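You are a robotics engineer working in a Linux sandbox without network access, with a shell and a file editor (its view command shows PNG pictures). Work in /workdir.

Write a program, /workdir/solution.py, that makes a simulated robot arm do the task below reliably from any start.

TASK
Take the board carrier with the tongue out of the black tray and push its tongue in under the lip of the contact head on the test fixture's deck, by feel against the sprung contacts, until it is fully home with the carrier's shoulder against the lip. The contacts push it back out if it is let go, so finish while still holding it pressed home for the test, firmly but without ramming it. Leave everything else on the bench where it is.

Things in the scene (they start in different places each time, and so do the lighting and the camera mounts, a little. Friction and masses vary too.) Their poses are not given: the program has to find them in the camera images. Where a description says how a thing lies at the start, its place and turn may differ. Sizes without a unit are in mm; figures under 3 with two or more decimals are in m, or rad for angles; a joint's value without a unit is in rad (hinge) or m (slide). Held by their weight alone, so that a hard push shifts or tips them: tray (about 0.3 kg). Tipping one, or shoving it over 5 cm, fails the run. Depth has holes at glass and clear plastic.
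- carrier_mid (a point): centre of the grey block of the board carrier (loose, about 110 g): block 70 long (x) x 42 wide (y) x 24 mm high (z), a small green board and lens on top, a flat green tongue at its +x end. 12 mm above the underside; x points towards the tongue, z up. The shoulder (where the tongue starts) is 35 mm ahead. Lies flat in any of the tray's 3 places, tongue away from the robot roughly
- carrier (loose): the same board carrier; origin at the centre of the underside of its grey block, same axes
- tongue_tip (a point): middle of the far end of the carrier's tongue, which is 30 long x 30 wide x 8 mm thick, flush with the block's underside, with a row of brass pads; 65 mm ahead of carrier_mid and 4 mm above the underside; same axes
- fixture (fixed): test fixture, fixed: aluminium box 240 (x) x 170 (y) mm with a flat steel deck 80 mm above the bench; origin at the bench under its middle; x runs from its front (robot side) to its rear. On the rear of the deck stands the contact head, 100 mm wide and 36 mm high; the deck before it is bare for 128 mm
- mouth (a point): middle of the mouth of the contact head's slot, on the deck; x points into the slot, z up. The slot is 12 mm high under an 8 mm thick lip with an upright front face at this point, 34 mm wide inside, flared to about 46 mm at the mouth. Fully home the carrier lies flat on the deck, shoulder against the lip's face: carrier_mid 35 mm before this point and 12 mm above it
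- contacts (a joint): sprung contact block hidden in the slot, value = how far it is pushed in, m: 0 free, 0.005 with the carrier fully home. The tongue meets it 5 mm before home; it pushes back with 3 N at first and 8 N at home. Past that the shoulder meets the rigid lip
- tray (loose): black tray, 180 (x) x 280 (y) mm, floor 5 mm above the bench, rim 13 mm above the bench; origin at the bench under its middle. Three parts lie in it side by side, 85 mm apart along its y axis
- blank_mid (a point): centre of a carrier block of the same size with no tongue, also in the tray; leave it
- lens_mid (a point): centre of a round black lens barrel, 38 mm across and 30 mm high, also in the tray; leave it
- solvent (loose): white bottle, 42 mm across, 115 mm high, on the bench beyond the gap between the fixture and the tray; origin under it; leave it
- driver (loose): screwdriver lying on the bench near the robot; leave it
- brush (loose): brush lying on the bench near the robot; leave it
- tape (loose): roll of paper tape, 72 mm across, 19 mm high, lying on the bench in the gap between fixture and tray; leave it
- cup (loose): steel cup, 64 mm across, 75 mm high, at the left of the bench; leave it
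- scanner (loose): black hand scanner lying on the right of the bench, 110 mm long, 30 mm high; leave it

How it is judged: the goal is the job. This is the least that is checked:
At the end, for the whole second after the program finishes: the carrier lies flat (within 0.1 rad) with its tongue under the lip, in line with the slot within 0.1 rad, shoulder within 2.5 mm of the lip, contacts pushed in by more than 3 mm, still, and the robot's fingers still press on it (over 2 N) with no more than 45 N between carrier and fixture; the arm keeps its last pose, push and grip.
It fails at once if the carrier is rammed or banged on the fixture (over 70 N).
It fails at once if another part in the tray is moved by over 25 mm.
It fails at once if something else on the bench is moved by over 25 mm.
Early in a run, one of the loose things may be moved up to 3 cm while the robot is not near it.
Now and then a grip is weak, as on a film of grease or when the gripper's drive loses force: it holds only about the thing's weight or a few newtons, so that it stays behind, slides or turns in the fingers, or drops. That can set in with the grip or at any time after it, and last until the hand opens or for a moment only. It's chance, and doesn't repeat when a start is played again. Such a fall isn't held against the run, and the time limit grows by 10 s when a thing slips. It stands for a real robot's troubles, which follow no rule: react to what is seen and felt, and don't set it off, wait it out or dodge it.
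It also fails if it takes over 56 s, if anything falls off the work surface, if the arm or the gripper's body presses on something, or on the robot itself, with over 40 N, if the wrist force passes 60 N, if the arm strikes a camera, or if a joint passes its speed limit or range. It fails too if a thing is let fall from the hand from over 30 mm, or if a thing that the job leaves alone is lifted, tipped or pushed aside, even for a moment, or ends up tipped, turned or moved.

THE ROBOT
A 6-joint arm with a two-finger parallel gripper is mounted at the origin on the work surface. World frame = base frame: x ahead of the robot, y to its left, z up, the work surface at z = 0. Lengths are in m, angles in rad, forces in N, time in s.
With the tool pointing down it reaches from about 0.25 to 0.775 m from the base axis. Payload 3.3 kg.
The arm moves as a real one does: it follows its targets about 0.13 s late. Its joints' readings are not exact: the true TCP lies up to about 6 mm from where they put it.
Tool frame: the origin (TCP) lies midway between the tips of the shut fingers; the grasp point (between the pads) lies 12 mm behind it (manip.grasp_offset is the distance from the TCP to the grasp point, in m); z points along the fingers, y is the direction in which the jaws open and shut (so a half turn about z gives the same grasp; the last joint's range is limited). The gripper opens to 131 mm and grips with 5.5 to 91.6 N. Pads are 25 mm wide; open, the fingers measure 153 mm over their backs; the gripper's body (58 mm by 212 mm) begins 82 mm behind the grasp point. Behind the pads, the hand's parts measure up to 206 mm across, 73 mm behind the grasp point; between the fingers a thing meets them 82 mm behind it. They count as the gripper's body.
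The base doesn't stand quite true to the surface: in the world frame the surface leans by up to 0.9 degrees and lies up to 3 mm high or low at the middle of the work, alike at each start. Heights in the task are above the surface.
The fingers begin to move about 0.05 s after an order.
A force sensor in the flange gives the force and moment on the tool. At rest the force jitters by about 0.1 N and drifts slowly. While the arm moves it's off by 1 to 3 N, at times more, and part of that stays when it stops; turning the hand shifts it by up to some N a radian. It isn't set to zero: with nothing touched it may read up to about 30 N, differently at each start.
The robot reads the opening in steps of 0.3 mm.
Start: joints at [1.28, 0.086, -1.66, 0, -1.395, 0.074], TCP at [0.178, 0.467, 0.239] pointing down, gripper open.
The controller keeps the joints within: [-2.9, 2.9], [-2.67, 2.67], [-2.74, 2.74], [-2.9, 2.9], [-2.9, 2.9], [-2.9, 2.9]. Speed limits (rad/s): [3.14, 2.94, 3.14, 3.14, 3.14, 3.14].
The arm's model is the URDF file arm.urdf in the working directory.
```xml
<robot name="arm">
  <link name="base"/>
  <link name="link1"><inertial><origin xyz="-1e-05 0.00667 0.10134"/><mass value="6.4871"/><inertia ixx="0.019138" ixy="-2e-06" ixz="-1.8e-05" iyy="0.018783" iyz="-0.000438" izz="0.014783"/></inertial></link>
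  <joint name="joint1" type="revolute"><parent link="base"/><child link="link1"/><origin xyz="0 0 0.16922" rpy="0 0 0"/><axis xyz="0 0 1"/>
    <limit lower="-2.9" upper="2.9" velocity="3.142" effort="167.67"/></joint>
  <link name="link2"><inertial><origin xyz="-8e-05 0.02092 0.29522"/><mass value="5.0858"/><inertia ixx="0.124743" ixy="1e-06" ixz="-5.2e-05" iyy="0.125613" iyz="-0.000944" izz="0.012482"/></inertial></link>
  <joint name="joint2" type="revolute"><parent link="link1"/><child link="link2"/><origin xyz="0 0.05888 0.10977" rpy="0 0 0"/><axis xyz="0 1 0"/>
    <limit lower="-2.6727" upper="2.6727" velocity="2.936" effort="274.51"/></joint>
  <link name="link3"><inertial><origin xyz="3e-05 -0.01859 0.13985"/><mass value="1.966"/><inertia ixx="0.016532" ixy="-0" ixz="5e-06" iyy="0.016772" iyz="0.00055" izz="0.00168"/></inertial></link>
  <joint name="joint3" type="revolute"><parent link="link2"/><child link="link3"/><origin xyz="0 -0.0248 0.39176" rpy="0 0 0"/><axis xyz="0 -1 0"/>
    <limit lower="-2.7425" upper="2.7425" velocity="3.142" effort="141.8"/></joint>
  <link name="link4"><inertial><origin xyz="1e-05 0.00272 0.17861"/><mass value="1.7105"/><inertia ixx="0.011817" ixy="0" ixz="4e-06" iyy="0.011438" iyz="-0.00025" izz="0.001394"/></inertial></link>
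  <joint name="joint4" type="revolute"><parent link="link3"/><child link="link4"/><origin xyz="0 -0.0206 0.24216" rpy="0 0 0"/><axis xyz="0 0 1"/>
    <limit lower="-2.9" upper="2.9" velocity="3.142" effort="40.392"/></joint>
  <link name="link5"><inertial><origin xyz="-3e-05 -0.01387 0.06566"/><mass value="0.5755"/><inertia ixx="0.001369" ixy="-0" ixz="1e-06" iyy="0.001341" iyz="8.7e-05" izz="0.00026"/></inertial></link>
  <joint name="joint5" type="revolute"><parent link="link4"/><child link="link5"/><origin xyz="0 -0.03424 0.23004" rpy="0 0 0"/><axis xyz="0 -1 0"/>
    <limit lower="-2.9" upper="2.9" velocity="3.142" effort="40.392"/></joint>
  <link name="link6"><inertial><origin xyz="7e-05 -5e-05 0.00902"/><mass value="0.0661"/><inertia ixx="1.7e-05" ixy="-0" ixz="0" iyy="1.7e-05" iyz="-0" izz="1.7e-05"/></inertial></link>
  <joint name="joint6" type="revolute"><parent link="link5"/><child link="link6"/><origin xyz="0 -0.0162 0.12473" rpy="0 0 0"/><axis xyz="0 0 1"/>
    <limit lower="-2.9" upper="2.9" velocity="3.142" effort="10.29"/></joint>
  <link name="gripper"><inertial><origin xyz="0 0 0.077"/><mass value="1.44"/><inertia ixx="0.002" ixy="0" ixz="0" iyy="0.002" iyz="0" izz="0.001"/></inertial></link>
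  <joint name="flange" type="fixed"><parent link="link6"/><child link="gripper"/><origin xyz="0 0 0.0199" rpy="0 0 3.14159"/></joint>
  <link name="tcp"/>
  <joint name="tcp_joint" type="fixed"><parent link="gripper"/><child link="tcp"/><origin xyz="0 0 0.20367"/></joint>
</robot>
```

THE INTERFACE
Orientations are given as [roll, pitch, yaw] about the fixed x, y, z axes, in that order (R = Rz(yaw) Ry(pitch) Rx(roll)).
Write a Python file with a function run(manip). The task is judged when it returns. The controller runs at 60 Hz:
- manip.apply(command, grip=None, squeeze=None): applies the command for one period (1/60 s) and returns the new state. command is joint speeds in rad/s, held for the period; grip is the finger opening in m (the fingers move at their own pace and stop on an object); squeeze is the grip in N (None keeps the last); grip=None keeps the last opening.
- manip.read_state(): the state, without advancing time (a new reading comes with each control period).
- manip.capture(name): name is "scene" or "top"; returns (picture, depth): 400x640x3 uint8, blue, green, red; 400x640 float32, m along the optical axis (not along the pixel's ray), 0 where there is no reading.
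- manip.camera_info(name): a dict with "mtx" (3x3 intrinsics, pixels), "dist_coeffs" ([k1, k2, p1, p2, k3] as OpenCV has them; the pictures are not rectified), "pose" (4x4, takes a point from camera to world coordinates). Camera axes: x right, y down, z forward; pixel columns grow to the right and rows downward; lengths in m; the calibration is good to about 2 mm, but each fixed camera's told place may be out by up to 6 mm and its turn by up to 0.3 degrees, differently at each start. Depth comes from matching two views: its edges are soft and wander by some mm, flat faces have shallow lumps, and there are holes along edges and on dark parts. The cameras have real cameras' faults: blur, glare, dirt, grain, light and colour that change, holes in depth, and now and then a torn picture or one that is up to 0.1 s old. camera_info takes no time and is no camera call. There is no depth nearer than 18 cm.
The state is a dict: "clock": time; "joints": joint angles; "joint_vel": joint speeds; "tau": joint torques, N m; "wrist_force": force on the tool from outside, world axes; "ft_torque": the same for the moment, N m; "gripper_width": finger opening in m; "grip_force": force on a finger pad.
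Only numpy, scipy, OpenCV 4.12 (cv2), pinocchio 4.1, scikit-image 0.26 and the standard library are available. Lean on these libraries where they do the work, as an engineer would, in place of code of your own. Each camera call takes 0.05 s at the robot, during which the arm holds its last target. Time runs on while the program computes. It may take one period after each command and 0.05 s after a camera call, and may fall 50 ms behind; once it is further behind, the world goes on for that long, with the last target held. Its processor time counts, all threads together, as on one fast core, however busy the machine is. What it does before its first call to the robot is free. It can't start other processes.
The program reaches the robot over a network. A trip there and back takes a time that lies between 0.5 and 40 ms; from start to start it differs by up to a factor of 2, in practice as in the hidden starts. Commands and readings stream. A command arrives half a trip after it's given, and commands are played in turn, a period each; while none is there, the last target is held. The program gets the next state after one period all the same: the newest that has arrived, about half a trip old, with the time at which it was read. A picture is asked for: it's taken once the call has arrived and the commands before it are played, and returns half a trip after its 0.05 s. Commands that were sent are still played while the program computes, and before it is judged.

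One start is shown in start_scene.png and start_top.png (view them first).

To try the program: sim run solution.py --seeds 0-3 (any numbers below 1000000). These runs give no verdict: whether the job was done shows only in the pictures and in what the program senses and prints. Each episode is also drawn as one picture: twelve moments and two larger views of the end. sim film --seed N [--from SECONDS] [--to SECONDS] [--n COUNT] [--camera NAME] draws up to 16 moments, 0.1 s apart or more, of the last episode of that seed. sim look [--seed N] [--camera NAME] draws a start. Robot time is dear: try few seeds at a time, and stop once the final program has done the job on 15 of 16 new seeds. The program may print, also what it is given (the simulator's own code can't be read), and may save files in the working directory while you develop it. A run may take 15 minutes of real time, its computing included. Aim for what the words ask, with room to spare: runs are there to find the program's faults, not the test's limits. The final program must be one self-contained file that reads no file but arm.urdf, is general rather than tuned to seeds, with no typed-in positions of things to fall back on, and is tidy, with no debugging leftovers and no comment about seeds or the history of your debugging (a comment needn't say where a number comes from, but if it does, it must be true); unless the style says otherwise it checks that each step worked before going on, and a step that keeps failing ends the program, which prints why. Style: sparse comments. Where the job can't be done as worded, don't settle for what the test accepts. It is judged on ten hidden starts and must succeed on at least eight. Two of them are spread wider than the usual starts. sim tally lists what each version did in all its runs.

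View /workdir/start_scene.png

View /workdir/start_top.png

```bash
cd /workdir; ls -la; sim --help; sim run --help; sim look --help; sim film --help; nproc; python3 -V
```

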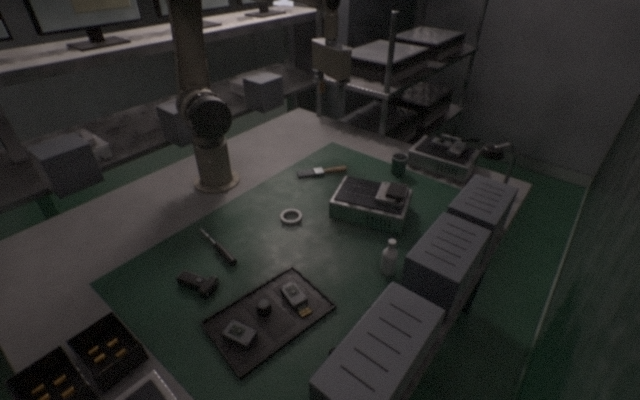

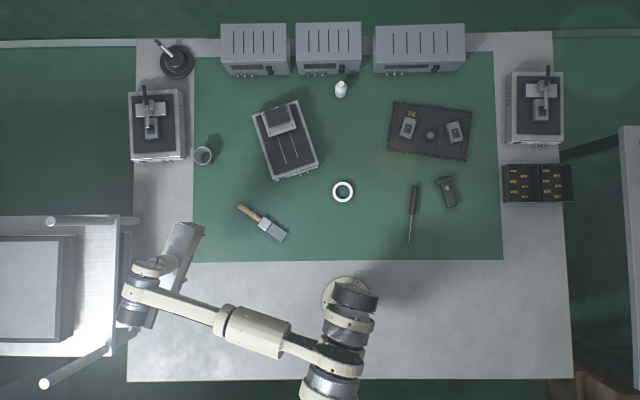

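```text
total 604
drwxr-xr-x  3 agent agent   4096 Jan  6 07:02 .
drwxr-xr-x 23 root  root    4096 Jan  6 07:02 ..
-rw-r--r--  1 agent agent   3051 Jan  1  1970 arm.urdf
drwxr-xr-x  2 agent agent   4096 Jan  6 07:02 pics
-rw-r--r--  1 agent agent 355191 Jan  1  1970 start_scene.png
-rw-r--r--  1 agent agent 243887 Jan  1  1970 start_top.png
usage: sim [-h] {run,look,film,tally} ...

positional arguments:
  {run,look,film,tally}

options:
  -h, --help            show this help message and exit
usage: sim run [-h] [--seeds SEEDS] [--film] program

positional arguments:
  program

options:
  -h, --help     show this help message and exit
  --seeds SEEDS
  --film
usage: sim look [-h] [--seed SEED] [--camera CAMERA]

options:
  -h, --help       show this help message and exit
  --seed SEED
  --camera CAMERA
usage: sim film [-h] [--seed SEED] [--from START] [--to STOP] [--n N]
                [--camera CAMERA]

options:
  -h, --help       show this help message and exit
  --seed SEED
  --from START
  --to STOP
  --n N
  --camera CAMERA
4
Python 3.13.15
```

```bash
cd /workdir; mkdir -p data; cat > rec.py <<'E'
import numpy as np, pickle, time, os
def run(manip):
    d={'state':manip.read_state()}
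    for n in ('top','scene'):
        d[n+'_info']=manip.camera_info(n)
        d[n]=[manip.capture(n) for _ in range(5)]
    print(manip.read_state(), manip.grasp_offset, d['top_info'], d['scene_info'])
    k=len(os.listdir('data'))
    pickle.dump(d,open('data/s%d_%d.pkl'%(k,int(time.time()*1000)%100000),'wb'))
E
time sim run rec.py --seeds 0-3; ls data pics; sim tally
```

```text
seed 0: ran (1.81 s)
  peaks (forces smoothed over 0.04 s; joint_speed as a share of its limit): {'wrist_N': 0.03, 'joint_speed': 0.0}
  printed:
    {'clock': 0.5083, 'joints': array([ 1.27999744e+00,  8.64881167e-02, -1.66079055e+00,  1.09279769e-04,
           -1.39520403e+00,  7.39991292e-02]), 'joint_vel': array([-0.00346362,  0.00071252,  0.00125546, -0.00307277,  0.00095025,
           -0.00050387]), 'tau': array([ 1.36679379e-01, -2.21205329e+01,  1.91477208e+01, -9.47176195e-01,
            5.41773676e-02,  8.90401180e-03]), 'wrist_force': array([ 2.71204078,  4.9703969 , -8.41358965]), 'ft_torque': array([ 0.11469538, -0.15966764, -0.0518589 ]), 'grip_force': 0.0, 'gripper_width': 0.13108899999999998} 0.0115 {'mtx': array([[479.2,   0. , 321.4],
           [  0. , 479.2, 170.7],
           [  0. ,   0. ,   1. ]]), 'dist_coeffs': array([ 0.16, -0.22,  0.  ,  0.  ,  0.  ]), 'pose': array([[-0.00735717, -0.99295691,  0.11824737,  0.27683333],
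           [-0.99995827,  0.00666497, -0.00624817,  0.06457132],
           [ 0.00541605, -0.11828841, -0.99296451,  1.67756625],
           [ 0.        ,  0.        ,  0.        ,  1.        ]])} {'mtx': array([[358.16666667,   0.        , 320.33333333],
           [  0.        , 358.        , 199.83333333],
           [  0.        ,   0.        ,   1.        ]]), 'dist_coeffs': array([-0.028 ,  0.0185,  0.    ,  0.    ,  0.    ]), 'pose': array([[ 0.79358656,  0.38224043, -0.47340535,  1.00419363],
           [ 0.60844821, -0.49426405,  0.62088149, -0.6501126 ],
           [ 0.00333876, -0.78076584, -0.62481481,  0.79227113],
           [ 0.        ,  0.        ,  0.        ,  1.        ]])}
seed 1: ran (1.81 s)
  peaks (forces smoothed over 0.04 s; joint_speed as a share of its limit): {'wrist_N': 0.03, 'joint_speed': 0.0}
  printed:
    {'clock': 0.5083, 'joints': array([ 1.28000032e+00,  8.64911944e-02, -1.66079290e+00,  1.11007211e-04,
           -1.39520203e+00,  7.39996311e-02]), 'joint_vel': array([-0.00146639,  0.00085575,  0.00235516, -0.00255596, -0.00016438,
           -0.00011594]), 'tau': array([ 1.47366386e-01, -2.21183467e+01,  1.91548366e+01, -9.57792108e-01,
            3.82063957e-02, -2.24873630e-04]), 'wrist_force': array([ 0.76328193, -4.65039422, -1.87156203]), 'ft_torque': array([-0.05936054,  0.01953401, -0.05893913]), 'grip_force': 0.0, 'gripper_width': 0.13108899999999998} 0.0115 {'mtx': array([[479.2,   0. , 321.4],
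           [  0. , 479.2, 170.7],
           [  0. ,   0. ,   1. ]]), 'dist_coeffs': array([ 0.16, -0.22,  0.  ,  0.  ,  0.  ]), 'pose': array([[-2.00486873e-02, -9.92011570e-01,  1.24543549e-01,
             2.59204905e-01],
           [-9.99799003e-01,  1.98848749e-02, -2.55839525e-03,
             7.52407541e-02],
           [ 6.14248108e-05, -1.24569808e-01, -9.92210844e-01,
             1.69847414e+00],
           [ 0.00000000e+00,  0.00000000e+00,  0.00000000e+00,
             1.00000000e+00]])} {'mtx': array([[358.16666667,   0.        , 320.33333333],
           [  0.        , 358.        , 199.83333333],
           [  0.        ,   0.        ,   1.        ]]), 'dist_coeffs': array([-0.028 ,  0.0185,  0.    ,  0.    ,  0.    ]), 'pose': array([[ 0.80090845,  0.36331856, -0.47596772,  1.00721055],
           [ 0.59870683, -0.47290073,  0.64646348, -0.67170327],
           [ 0.00978669, -0.80272319, -0.5962715 ,  0.75401279],
           [ 0.        ,  0.        ,  0.        ,  1.        ]])}
seed 2: ran (1.82 s)
  peaks (forces smoothed over 0.04 s; joint_speed as a share of its limit): {'wrist_N': 0.03, 'joint_speed': 0.0}
  printed:
    {'clock': 0.5167, 'joints': array([ 1.27999645e+00,  8.64925623e-02, -1.66079395e+00,  1.15864445e-04,
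           -1.39520737e+00,  7.39989852e-02]), 'joint_vel': array([-0.00089596, -0.00140852,  0.00032808, -0.00138729,  0.00167647,
           -0.00212231]), 'tau': array([  0.14847015, -22.132607  ,  19.16270926,  -0.9334808 ,
             0.05470231,   0.02546069]), 'wrist_force': array([-0.2913083 , -1.87456779, -7.2825739 ]), 'ft_torque': array([ 0.06761688,  0.0936485 , -0.02846591]), 'grip_force': 0.0, 'gripper_width': 0.13108899999999998} 0.0115 {'mtx': array([[479.2,   0. , 321.4],
           [  0. , 479.2, 170.7],
           [  0. ,   0. ,   1. ]]), 'dist_coeffs': array([ 0.16, -0.22,  0.  ,  0.  ,  0.  ]), 'pose': array([[ 0.01442885, -0.99234596,  0.12264297,  0.27060336],
           [-0.99961139, -0.01724162, -0.0219043 ,  0.09222055],
           [ 0.0238512 , -0.12227925, -0.9922091 ,  1.70377178],
           [ 0.        ,  0.        ,  0.        ,  1.        ]])} {'mtx': array([[358.16666667,   0.        , 320.33333333],
           [  0.        , 358.        , 199.83333333],
           [  0.        ,   0.        ,   1.        ]]), 'dist_coeffs': array([-0.028 ,  0.0185,  0.    ,  0.    ,  0.    ]), 'pose': array([[ 0.79222447,  0.37030454, -0.48503087,  1.02358471],
           [ 0.60997694, -0.50342325,  0.61195846, -0.64402118],
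           [-0.01756482, -0.78066611, -0.62470145,  0.77812498],
           [ 0.        ,  0.        ,  0.        ,  1.        ]])}
seed 3: ran (1.82 s)
  peaks (forces smoothed over 0.04 s; joint_speed as a share of its limit): {'wrist_N': 0.03, 'joint_speed': 0.0}
  printed:
    {'clock': 0.5167, 'joints': array([ 1.27999718e+00,  8.64924638e-02, -1.66079327e+00,  1.08868089e-04,
           -1.39520602e+00,  7.40017334e-02]), 'joint_vel': array([-0.00417375, -0.00085255,  0.00029915, -0.00011322, -0.00041912,
           -0.00149462]), 'tau': array([ 1.36112809e-01, -2.21085187e+01,  1.91558136e+01, -9.34929365e-01,
            2.82748902e-02, -6.13893255e-03]), 'wrist_force': array([2.2127807 , 0.08619349, 0.22806147]), 'ft_torque': array([ 0.00281115, -0.03781947, -0.00978134]), 'grip_force': 0.0, 'gripper_width': 0.13108899999999998} 0.0115 {'mtx': array([[479.2,   0. , 321.4],
           [  0. , 479.2, 170.7],
           [  0. ,   0. ,   1. ]]), 'dist_coeffs': array([ 0.16, -0.22,  0.  ,  0.  ,  0.  ]), 'pose': array([[ 2.33450639e-02, -9.94693475e-01,  1.00199291e-01,
             2.83627325e-01],
           [-9.99727217e-01, -2.32984108e-02,  1.63592515e-03,
             7.54268526e-02],
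           [ 7.07240164e-04, -1.00210149e-01, -9.94966043e-01,
             1.70483565e+00],
           [ 0.00000000e+00,  0.00000000e+00,  0.00000000e+00,
             1.00000000e+00]])} {'mtx': array([[358.16666667,   0.        , 320.33333333],
           [  0.        , 358.        , 199.83333333],
           [  0.        ,   0.        ,   1.        ]]), 'dist_coeffs': array([-0.028 ,  0.0185,  0.    ,  0.    ,  0.    ]), 'pose': array([[ 0.79025264,  0.38026955, -0.48051621,  1.02280091],
           [ 0.61277516, -0.49386928,  0.61692766, -0.65945588],
           [-0.00271339, -0.78197711, -0.62330124,  0.7794666 ],
           [ 0.        ,  0.        ,  0.        ,  1.        ]])}
4 run
data:
s0_25571.pkl
s1_26349.pkl
s2_26499.pkl
s3_26833.pkl

pics:
version 1, rec.py: 4 runs, on seeds 0-3; peak wrist force 0 N, highest fall 0 mm, largest shift of a thing to be left alone 0 mm
The program as it stands hasn't run.

real	0m25.234s
user	0m0.028s
sys	0m0.010s
```

```bash
cd /workdir; cat > ortho.py <<'E'
import numpy as np, pickle, cv2, glob,sys
def cloud(depth,info):
    h,w=depth.shape
    uv=np.stack(np.meshgrid(np.arange(w),np.arange(h)),-1).reshape(-1,1,2).astype(np.float64)
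    r=cv2.undistortPoints(uv,info['mtx'],info['dist_coeffs']).reshape(h,w,2)
    P=np.dstack([r*depth[...,None],depth])
    T=info['pose'];return P@T[:3,:3].T+T[:3,3]
def med(ds):
    a=np.array(ds);a[a==0]=np.nan
    return np.nan_to_num(np.nanmedian(a,0))
if __name__=='__main__':
  for f in sorted(glob.glob('data/s*.pkl')):
    d=pickle.load(open(f,'rb'))
    rows=[]
    for n,box in (('top',(230,70,500,200)),('scene',(180,160,450,390))):
        im=np.mean([c[0] for c in d[n]],0); dp=med([c[1] for c in d[n]])
        P=cloud(dp,d[n+'_info'])
        z=cv2.applyColorMap(np.clip((P[...,2]+.01)/.14*255,0,255).astype(np.uint8),cv2.COLORMAP_TURBO);z[dp==0]=0
        x0,y0,x1,y1=box
        im=(255*(im/255)**.7).astype(np.uint8)
        rows.append(np.hstack([cv2.resize(a[y0:y1,x0:x1],None,fx=3.5,fy=3.5,interpolation=cv2.INTER_CUBIC if a is im else cv2.INTER_NEAREST) for a in (im,z)]))
    cv2.imwrite('pics/o_%s.png'%f[5:7],np.vstack(rows))
E
python3 ortho.py 2>/dev/null; ls pics
```

View /workdir/pics/o_s0.png

View /workdir/pics/o_s1.png

View /workdir/pics/o_s2.png

```text
o_s0.png
o_s1.png
o_s2.png
o_s3.png
```

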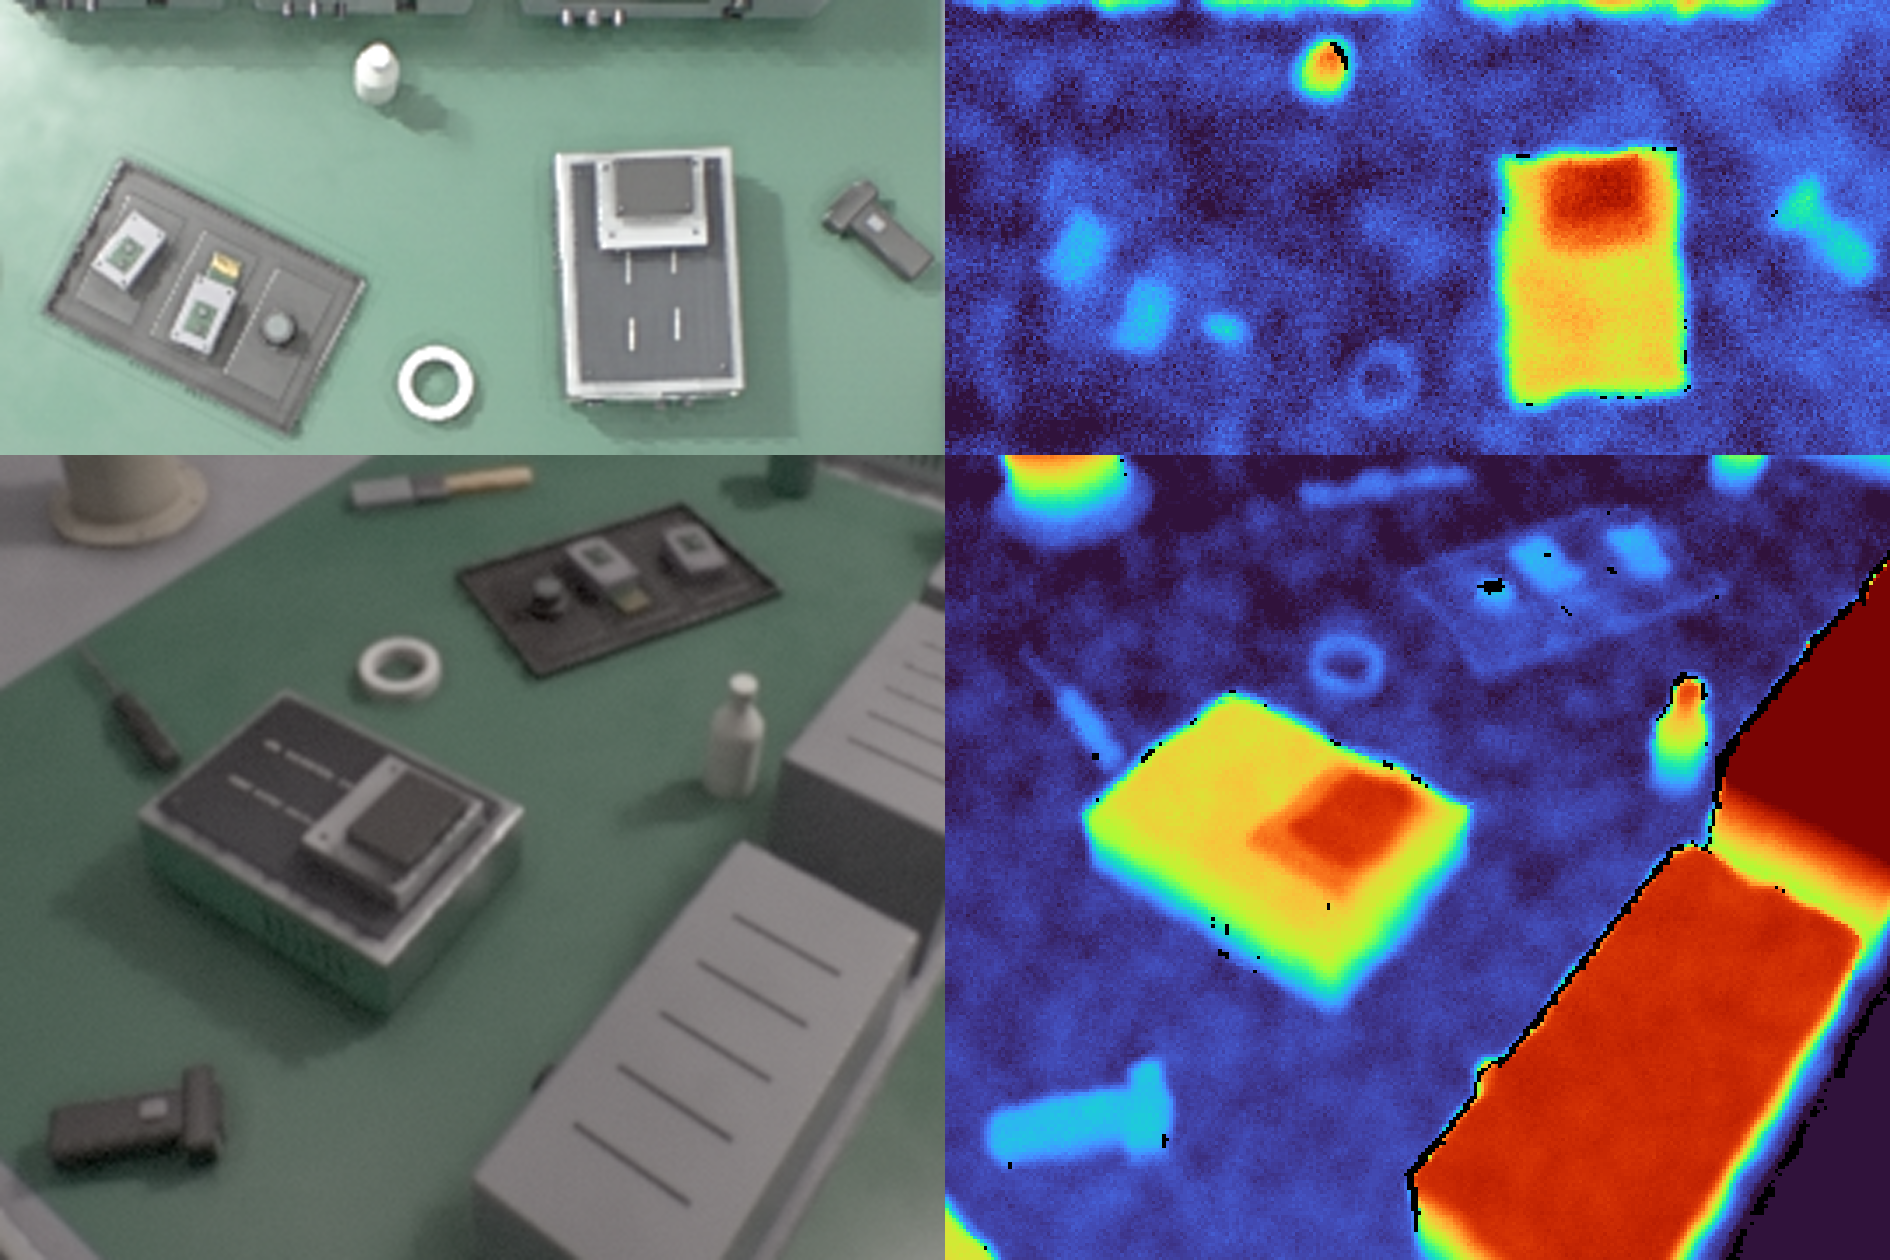

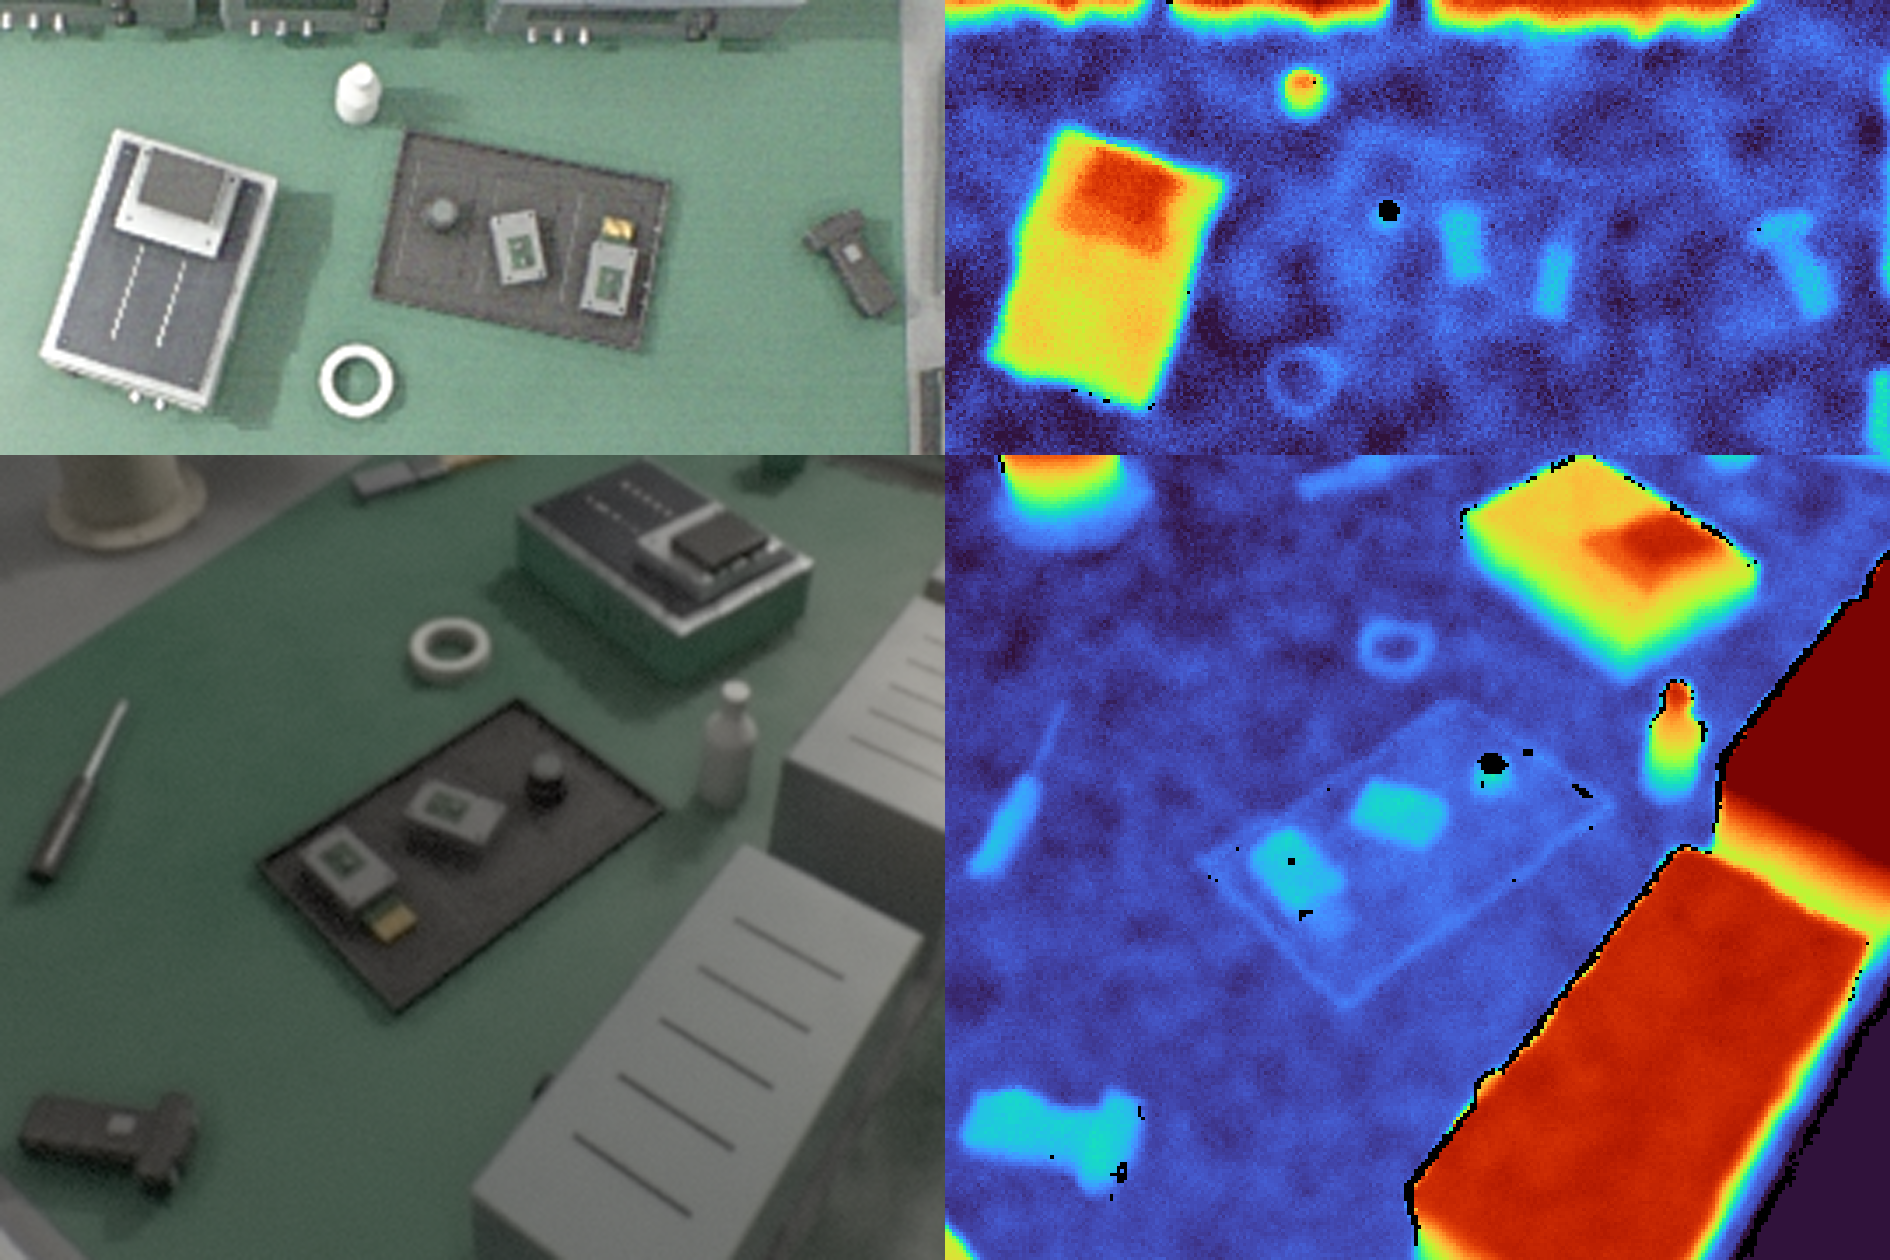

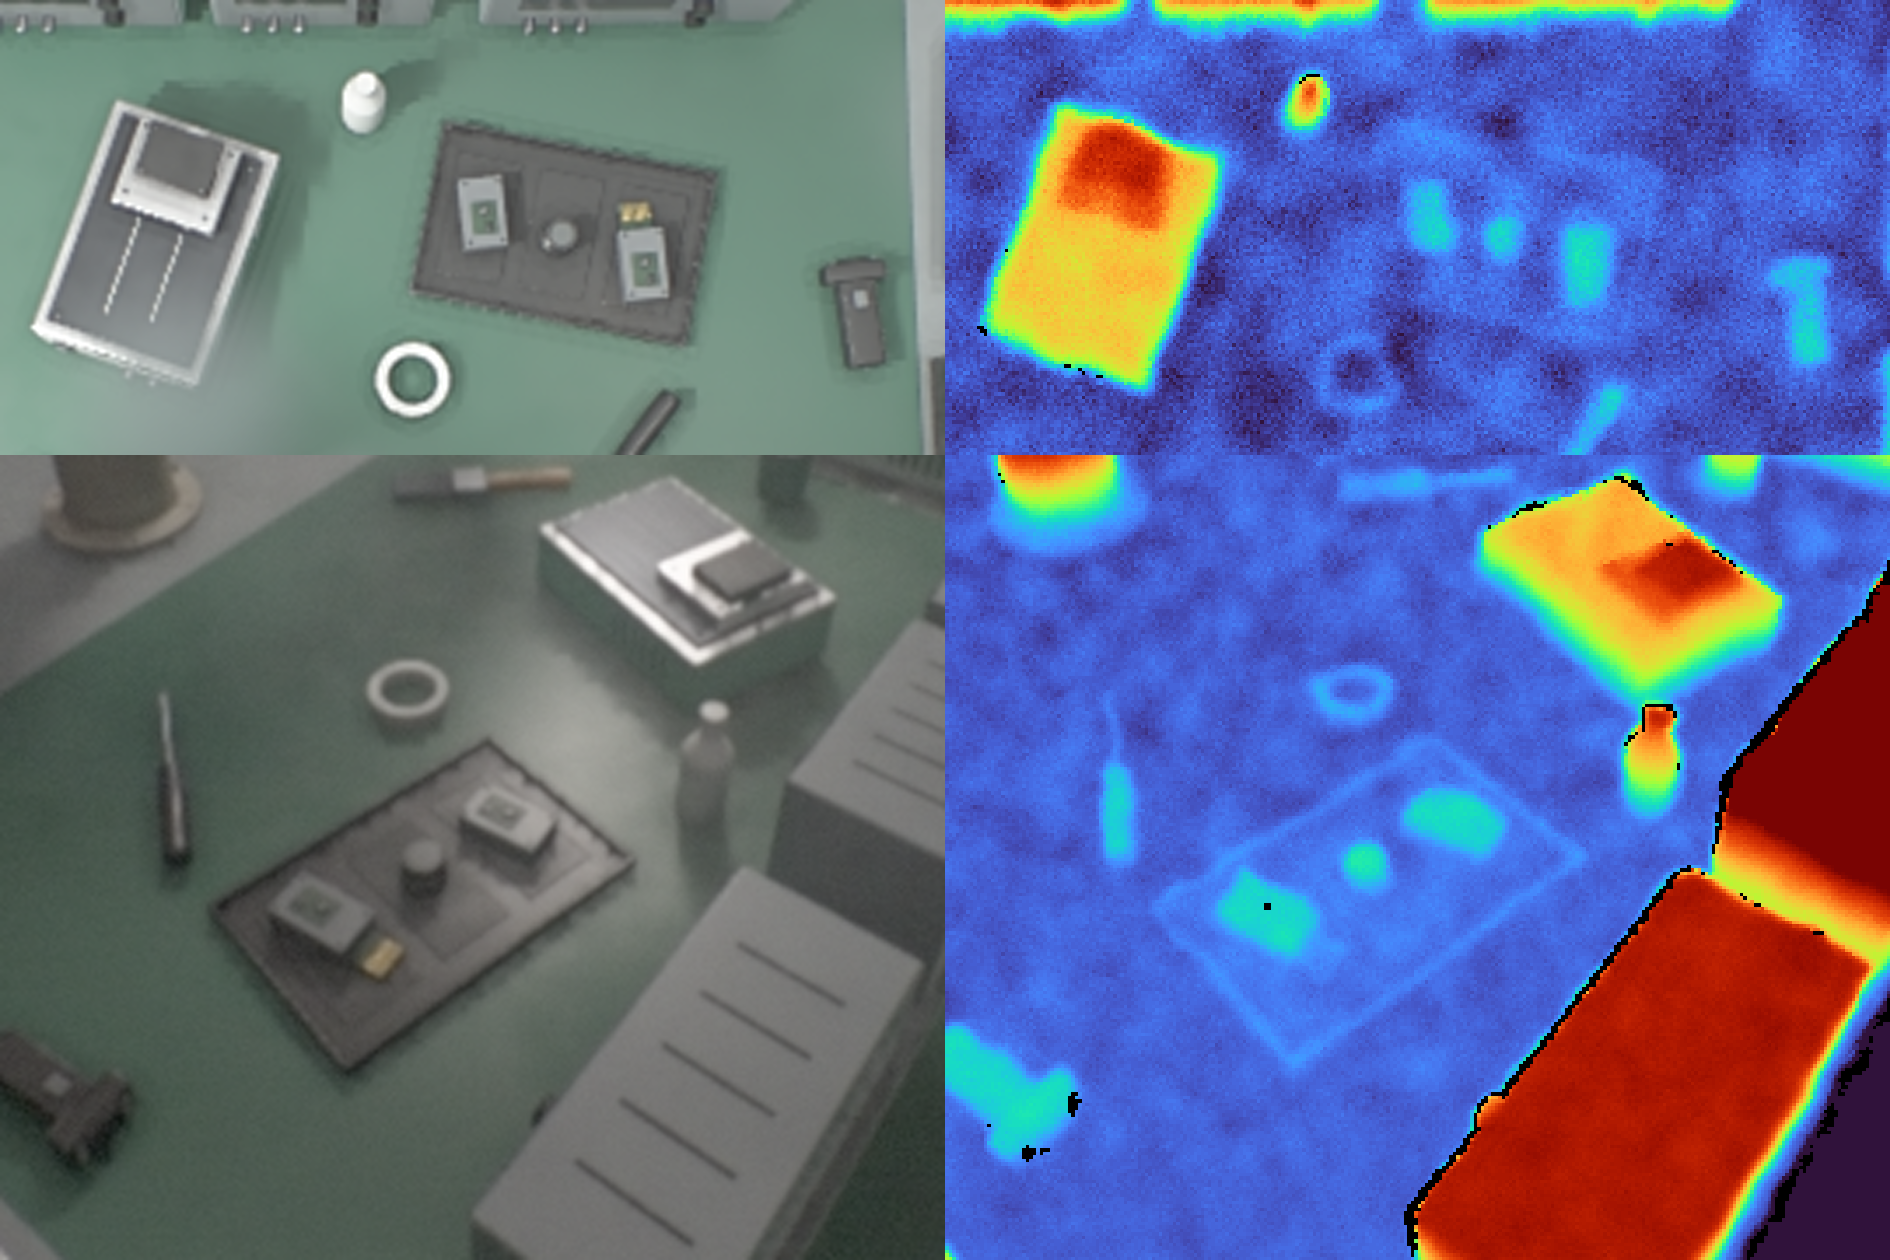

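```bash
cd /workdir; cat > o2.py <<'E'
import numpy as np, pickle, cv2, glob,sys
from ortho import *
def proj(P,info):
    T=np.linalg.inv(info['pose']);r=cv2.Rodrigues(T[:3,:3])[0]
    return cv2.projectPoints(P.reshape(-1,3),r,T[:3,3],info['mtx'],info['dist_coeffs'])[0].reshape(P.shape[:-1]+(2,)).astype(np.float32)
def plane(P):
    m=(P[...,0]>.25)&(P[...,0]<.75)&(abs(P[...,1])<.45)&(abs(P[...,2])<.02)
    Q=P[m]
    for t in (.01,.007,.006,.006):
        c=np.linalg.lstsq(np.c_[Q[:,:2]-[.5,0],np.ones(len(Q))],Q[:,2],rcond=None)[0]
        r=P[m][:,2]-np.c_[P[m][:,:2]-[.5,0],np.ones(m.sum())]@c
        Q=P[m][abs(r)<t]
    return c,r[abs(r)<.01].std()
out=[];out2=[]
for f in sorted(glob.glob('data/s*.pkl')):
    d=pickle.load(open(f,'rb'))
    row=[]
    for n in ('top','scene'):
        im=np.mean([c[0] for c in d[n]],0).astype(np.uint8); dp=med([c[1] for c in d[n]])
        P=cloud(dp,d[n+'_info']);c,s=plane(P);print(f,n,c.round(4),s)
        if n=='top':
            m=(P[...,0]>.3)&(P[...,0]<.76)&(abs(P[...,1])<.42)&(P[...,2]>.05)&(P[...,2]<.13)
            k,lab,st,_=cv2.connectedComponentsWithStats(m.astype(np.uint8));i=1+np.argmax(st[1:,4])
            (cx,cy),(w,h),a=cv2.minAreaRect(P[lab==i][:,:2].astype(np.float32))
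            a=np.radians(a)+(np.pi/2 if w<h else 0);a=(a+np.pi/2)%np.pi-np.pi/2;print(cx,cy,w,h,a)
        for z in (.08,.1):
            u,v=np.meshgrid(np.arange(150,-150,-.7)/1e3,np.arange(110,-110,-.7)/1e3,indexing='ij')
            G=np.dstack([cx+u*np.cos(a)-v*np.sin(a),cy+u*np.sin(a)+v*np.cos(a),u*0+z])
            o=cv2.remap(im,proj(G,d[n+'_info']),None,cv2.INTER_CUBIC)
            o=np.clip(o*(90/o.mean()),0,255).astype(np.uint8)
            o[214,::4]=(0,0,255);o[::4,157]=(0,0,255)
            row.append(o)
    out.append(np.hstack(row))
cv2.imwrite('pics/fx.png',np.vstack(out))
E
python3 o2.py 2>/dev/null
```

View /workdir/pics/fx.png

```text
data/s0_25571.pkl top [ 0.0029 -0.0071 -0.0021] 0.0039662662728189605
0.5371314287185669 -0.2410648912191391 0.25069135427474976 0.17537379264831543 0.03287231695766191
data/s0_25571.pkl scene [ 0.0062 -0.006  -0.0042] 0.0027369728960329937
data/s1_26349.pkl top [ 0.0119 -0.0044 -0.0016] 0.00407096867989617
0.5591673254966736 0.21889659762382507 0.1734832227230072 0.24582156538963318 -0.28471535634706324
data/s1_26349.pkl scene [0.009  0.0023 0.0012] 0.002889030479382255
data/s2_26499.pkl top [ 0.0082 -0.0039  0.0028] 0.003948992713294494
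0.5798671245574951 0.21437716484069824 0.17419564723968506 0.24678248167037964 -0.35003231155845604
data/s2_26499.pkl scene [ 0.0033 -0.0005  0.0062] 0.0029056907481882282
data/s3_26833.pkl top [ 0.0012  0.003  -0.0018] 0.0039056887348578994
0.5433785915374756 -0.22472725808620453 0.2511981129646301 0.17744040489196777 0.30849884962007046
data/s3_26833.pkl scene [ 0.0063 -0.      0.0016] 0.002547073976704825
```

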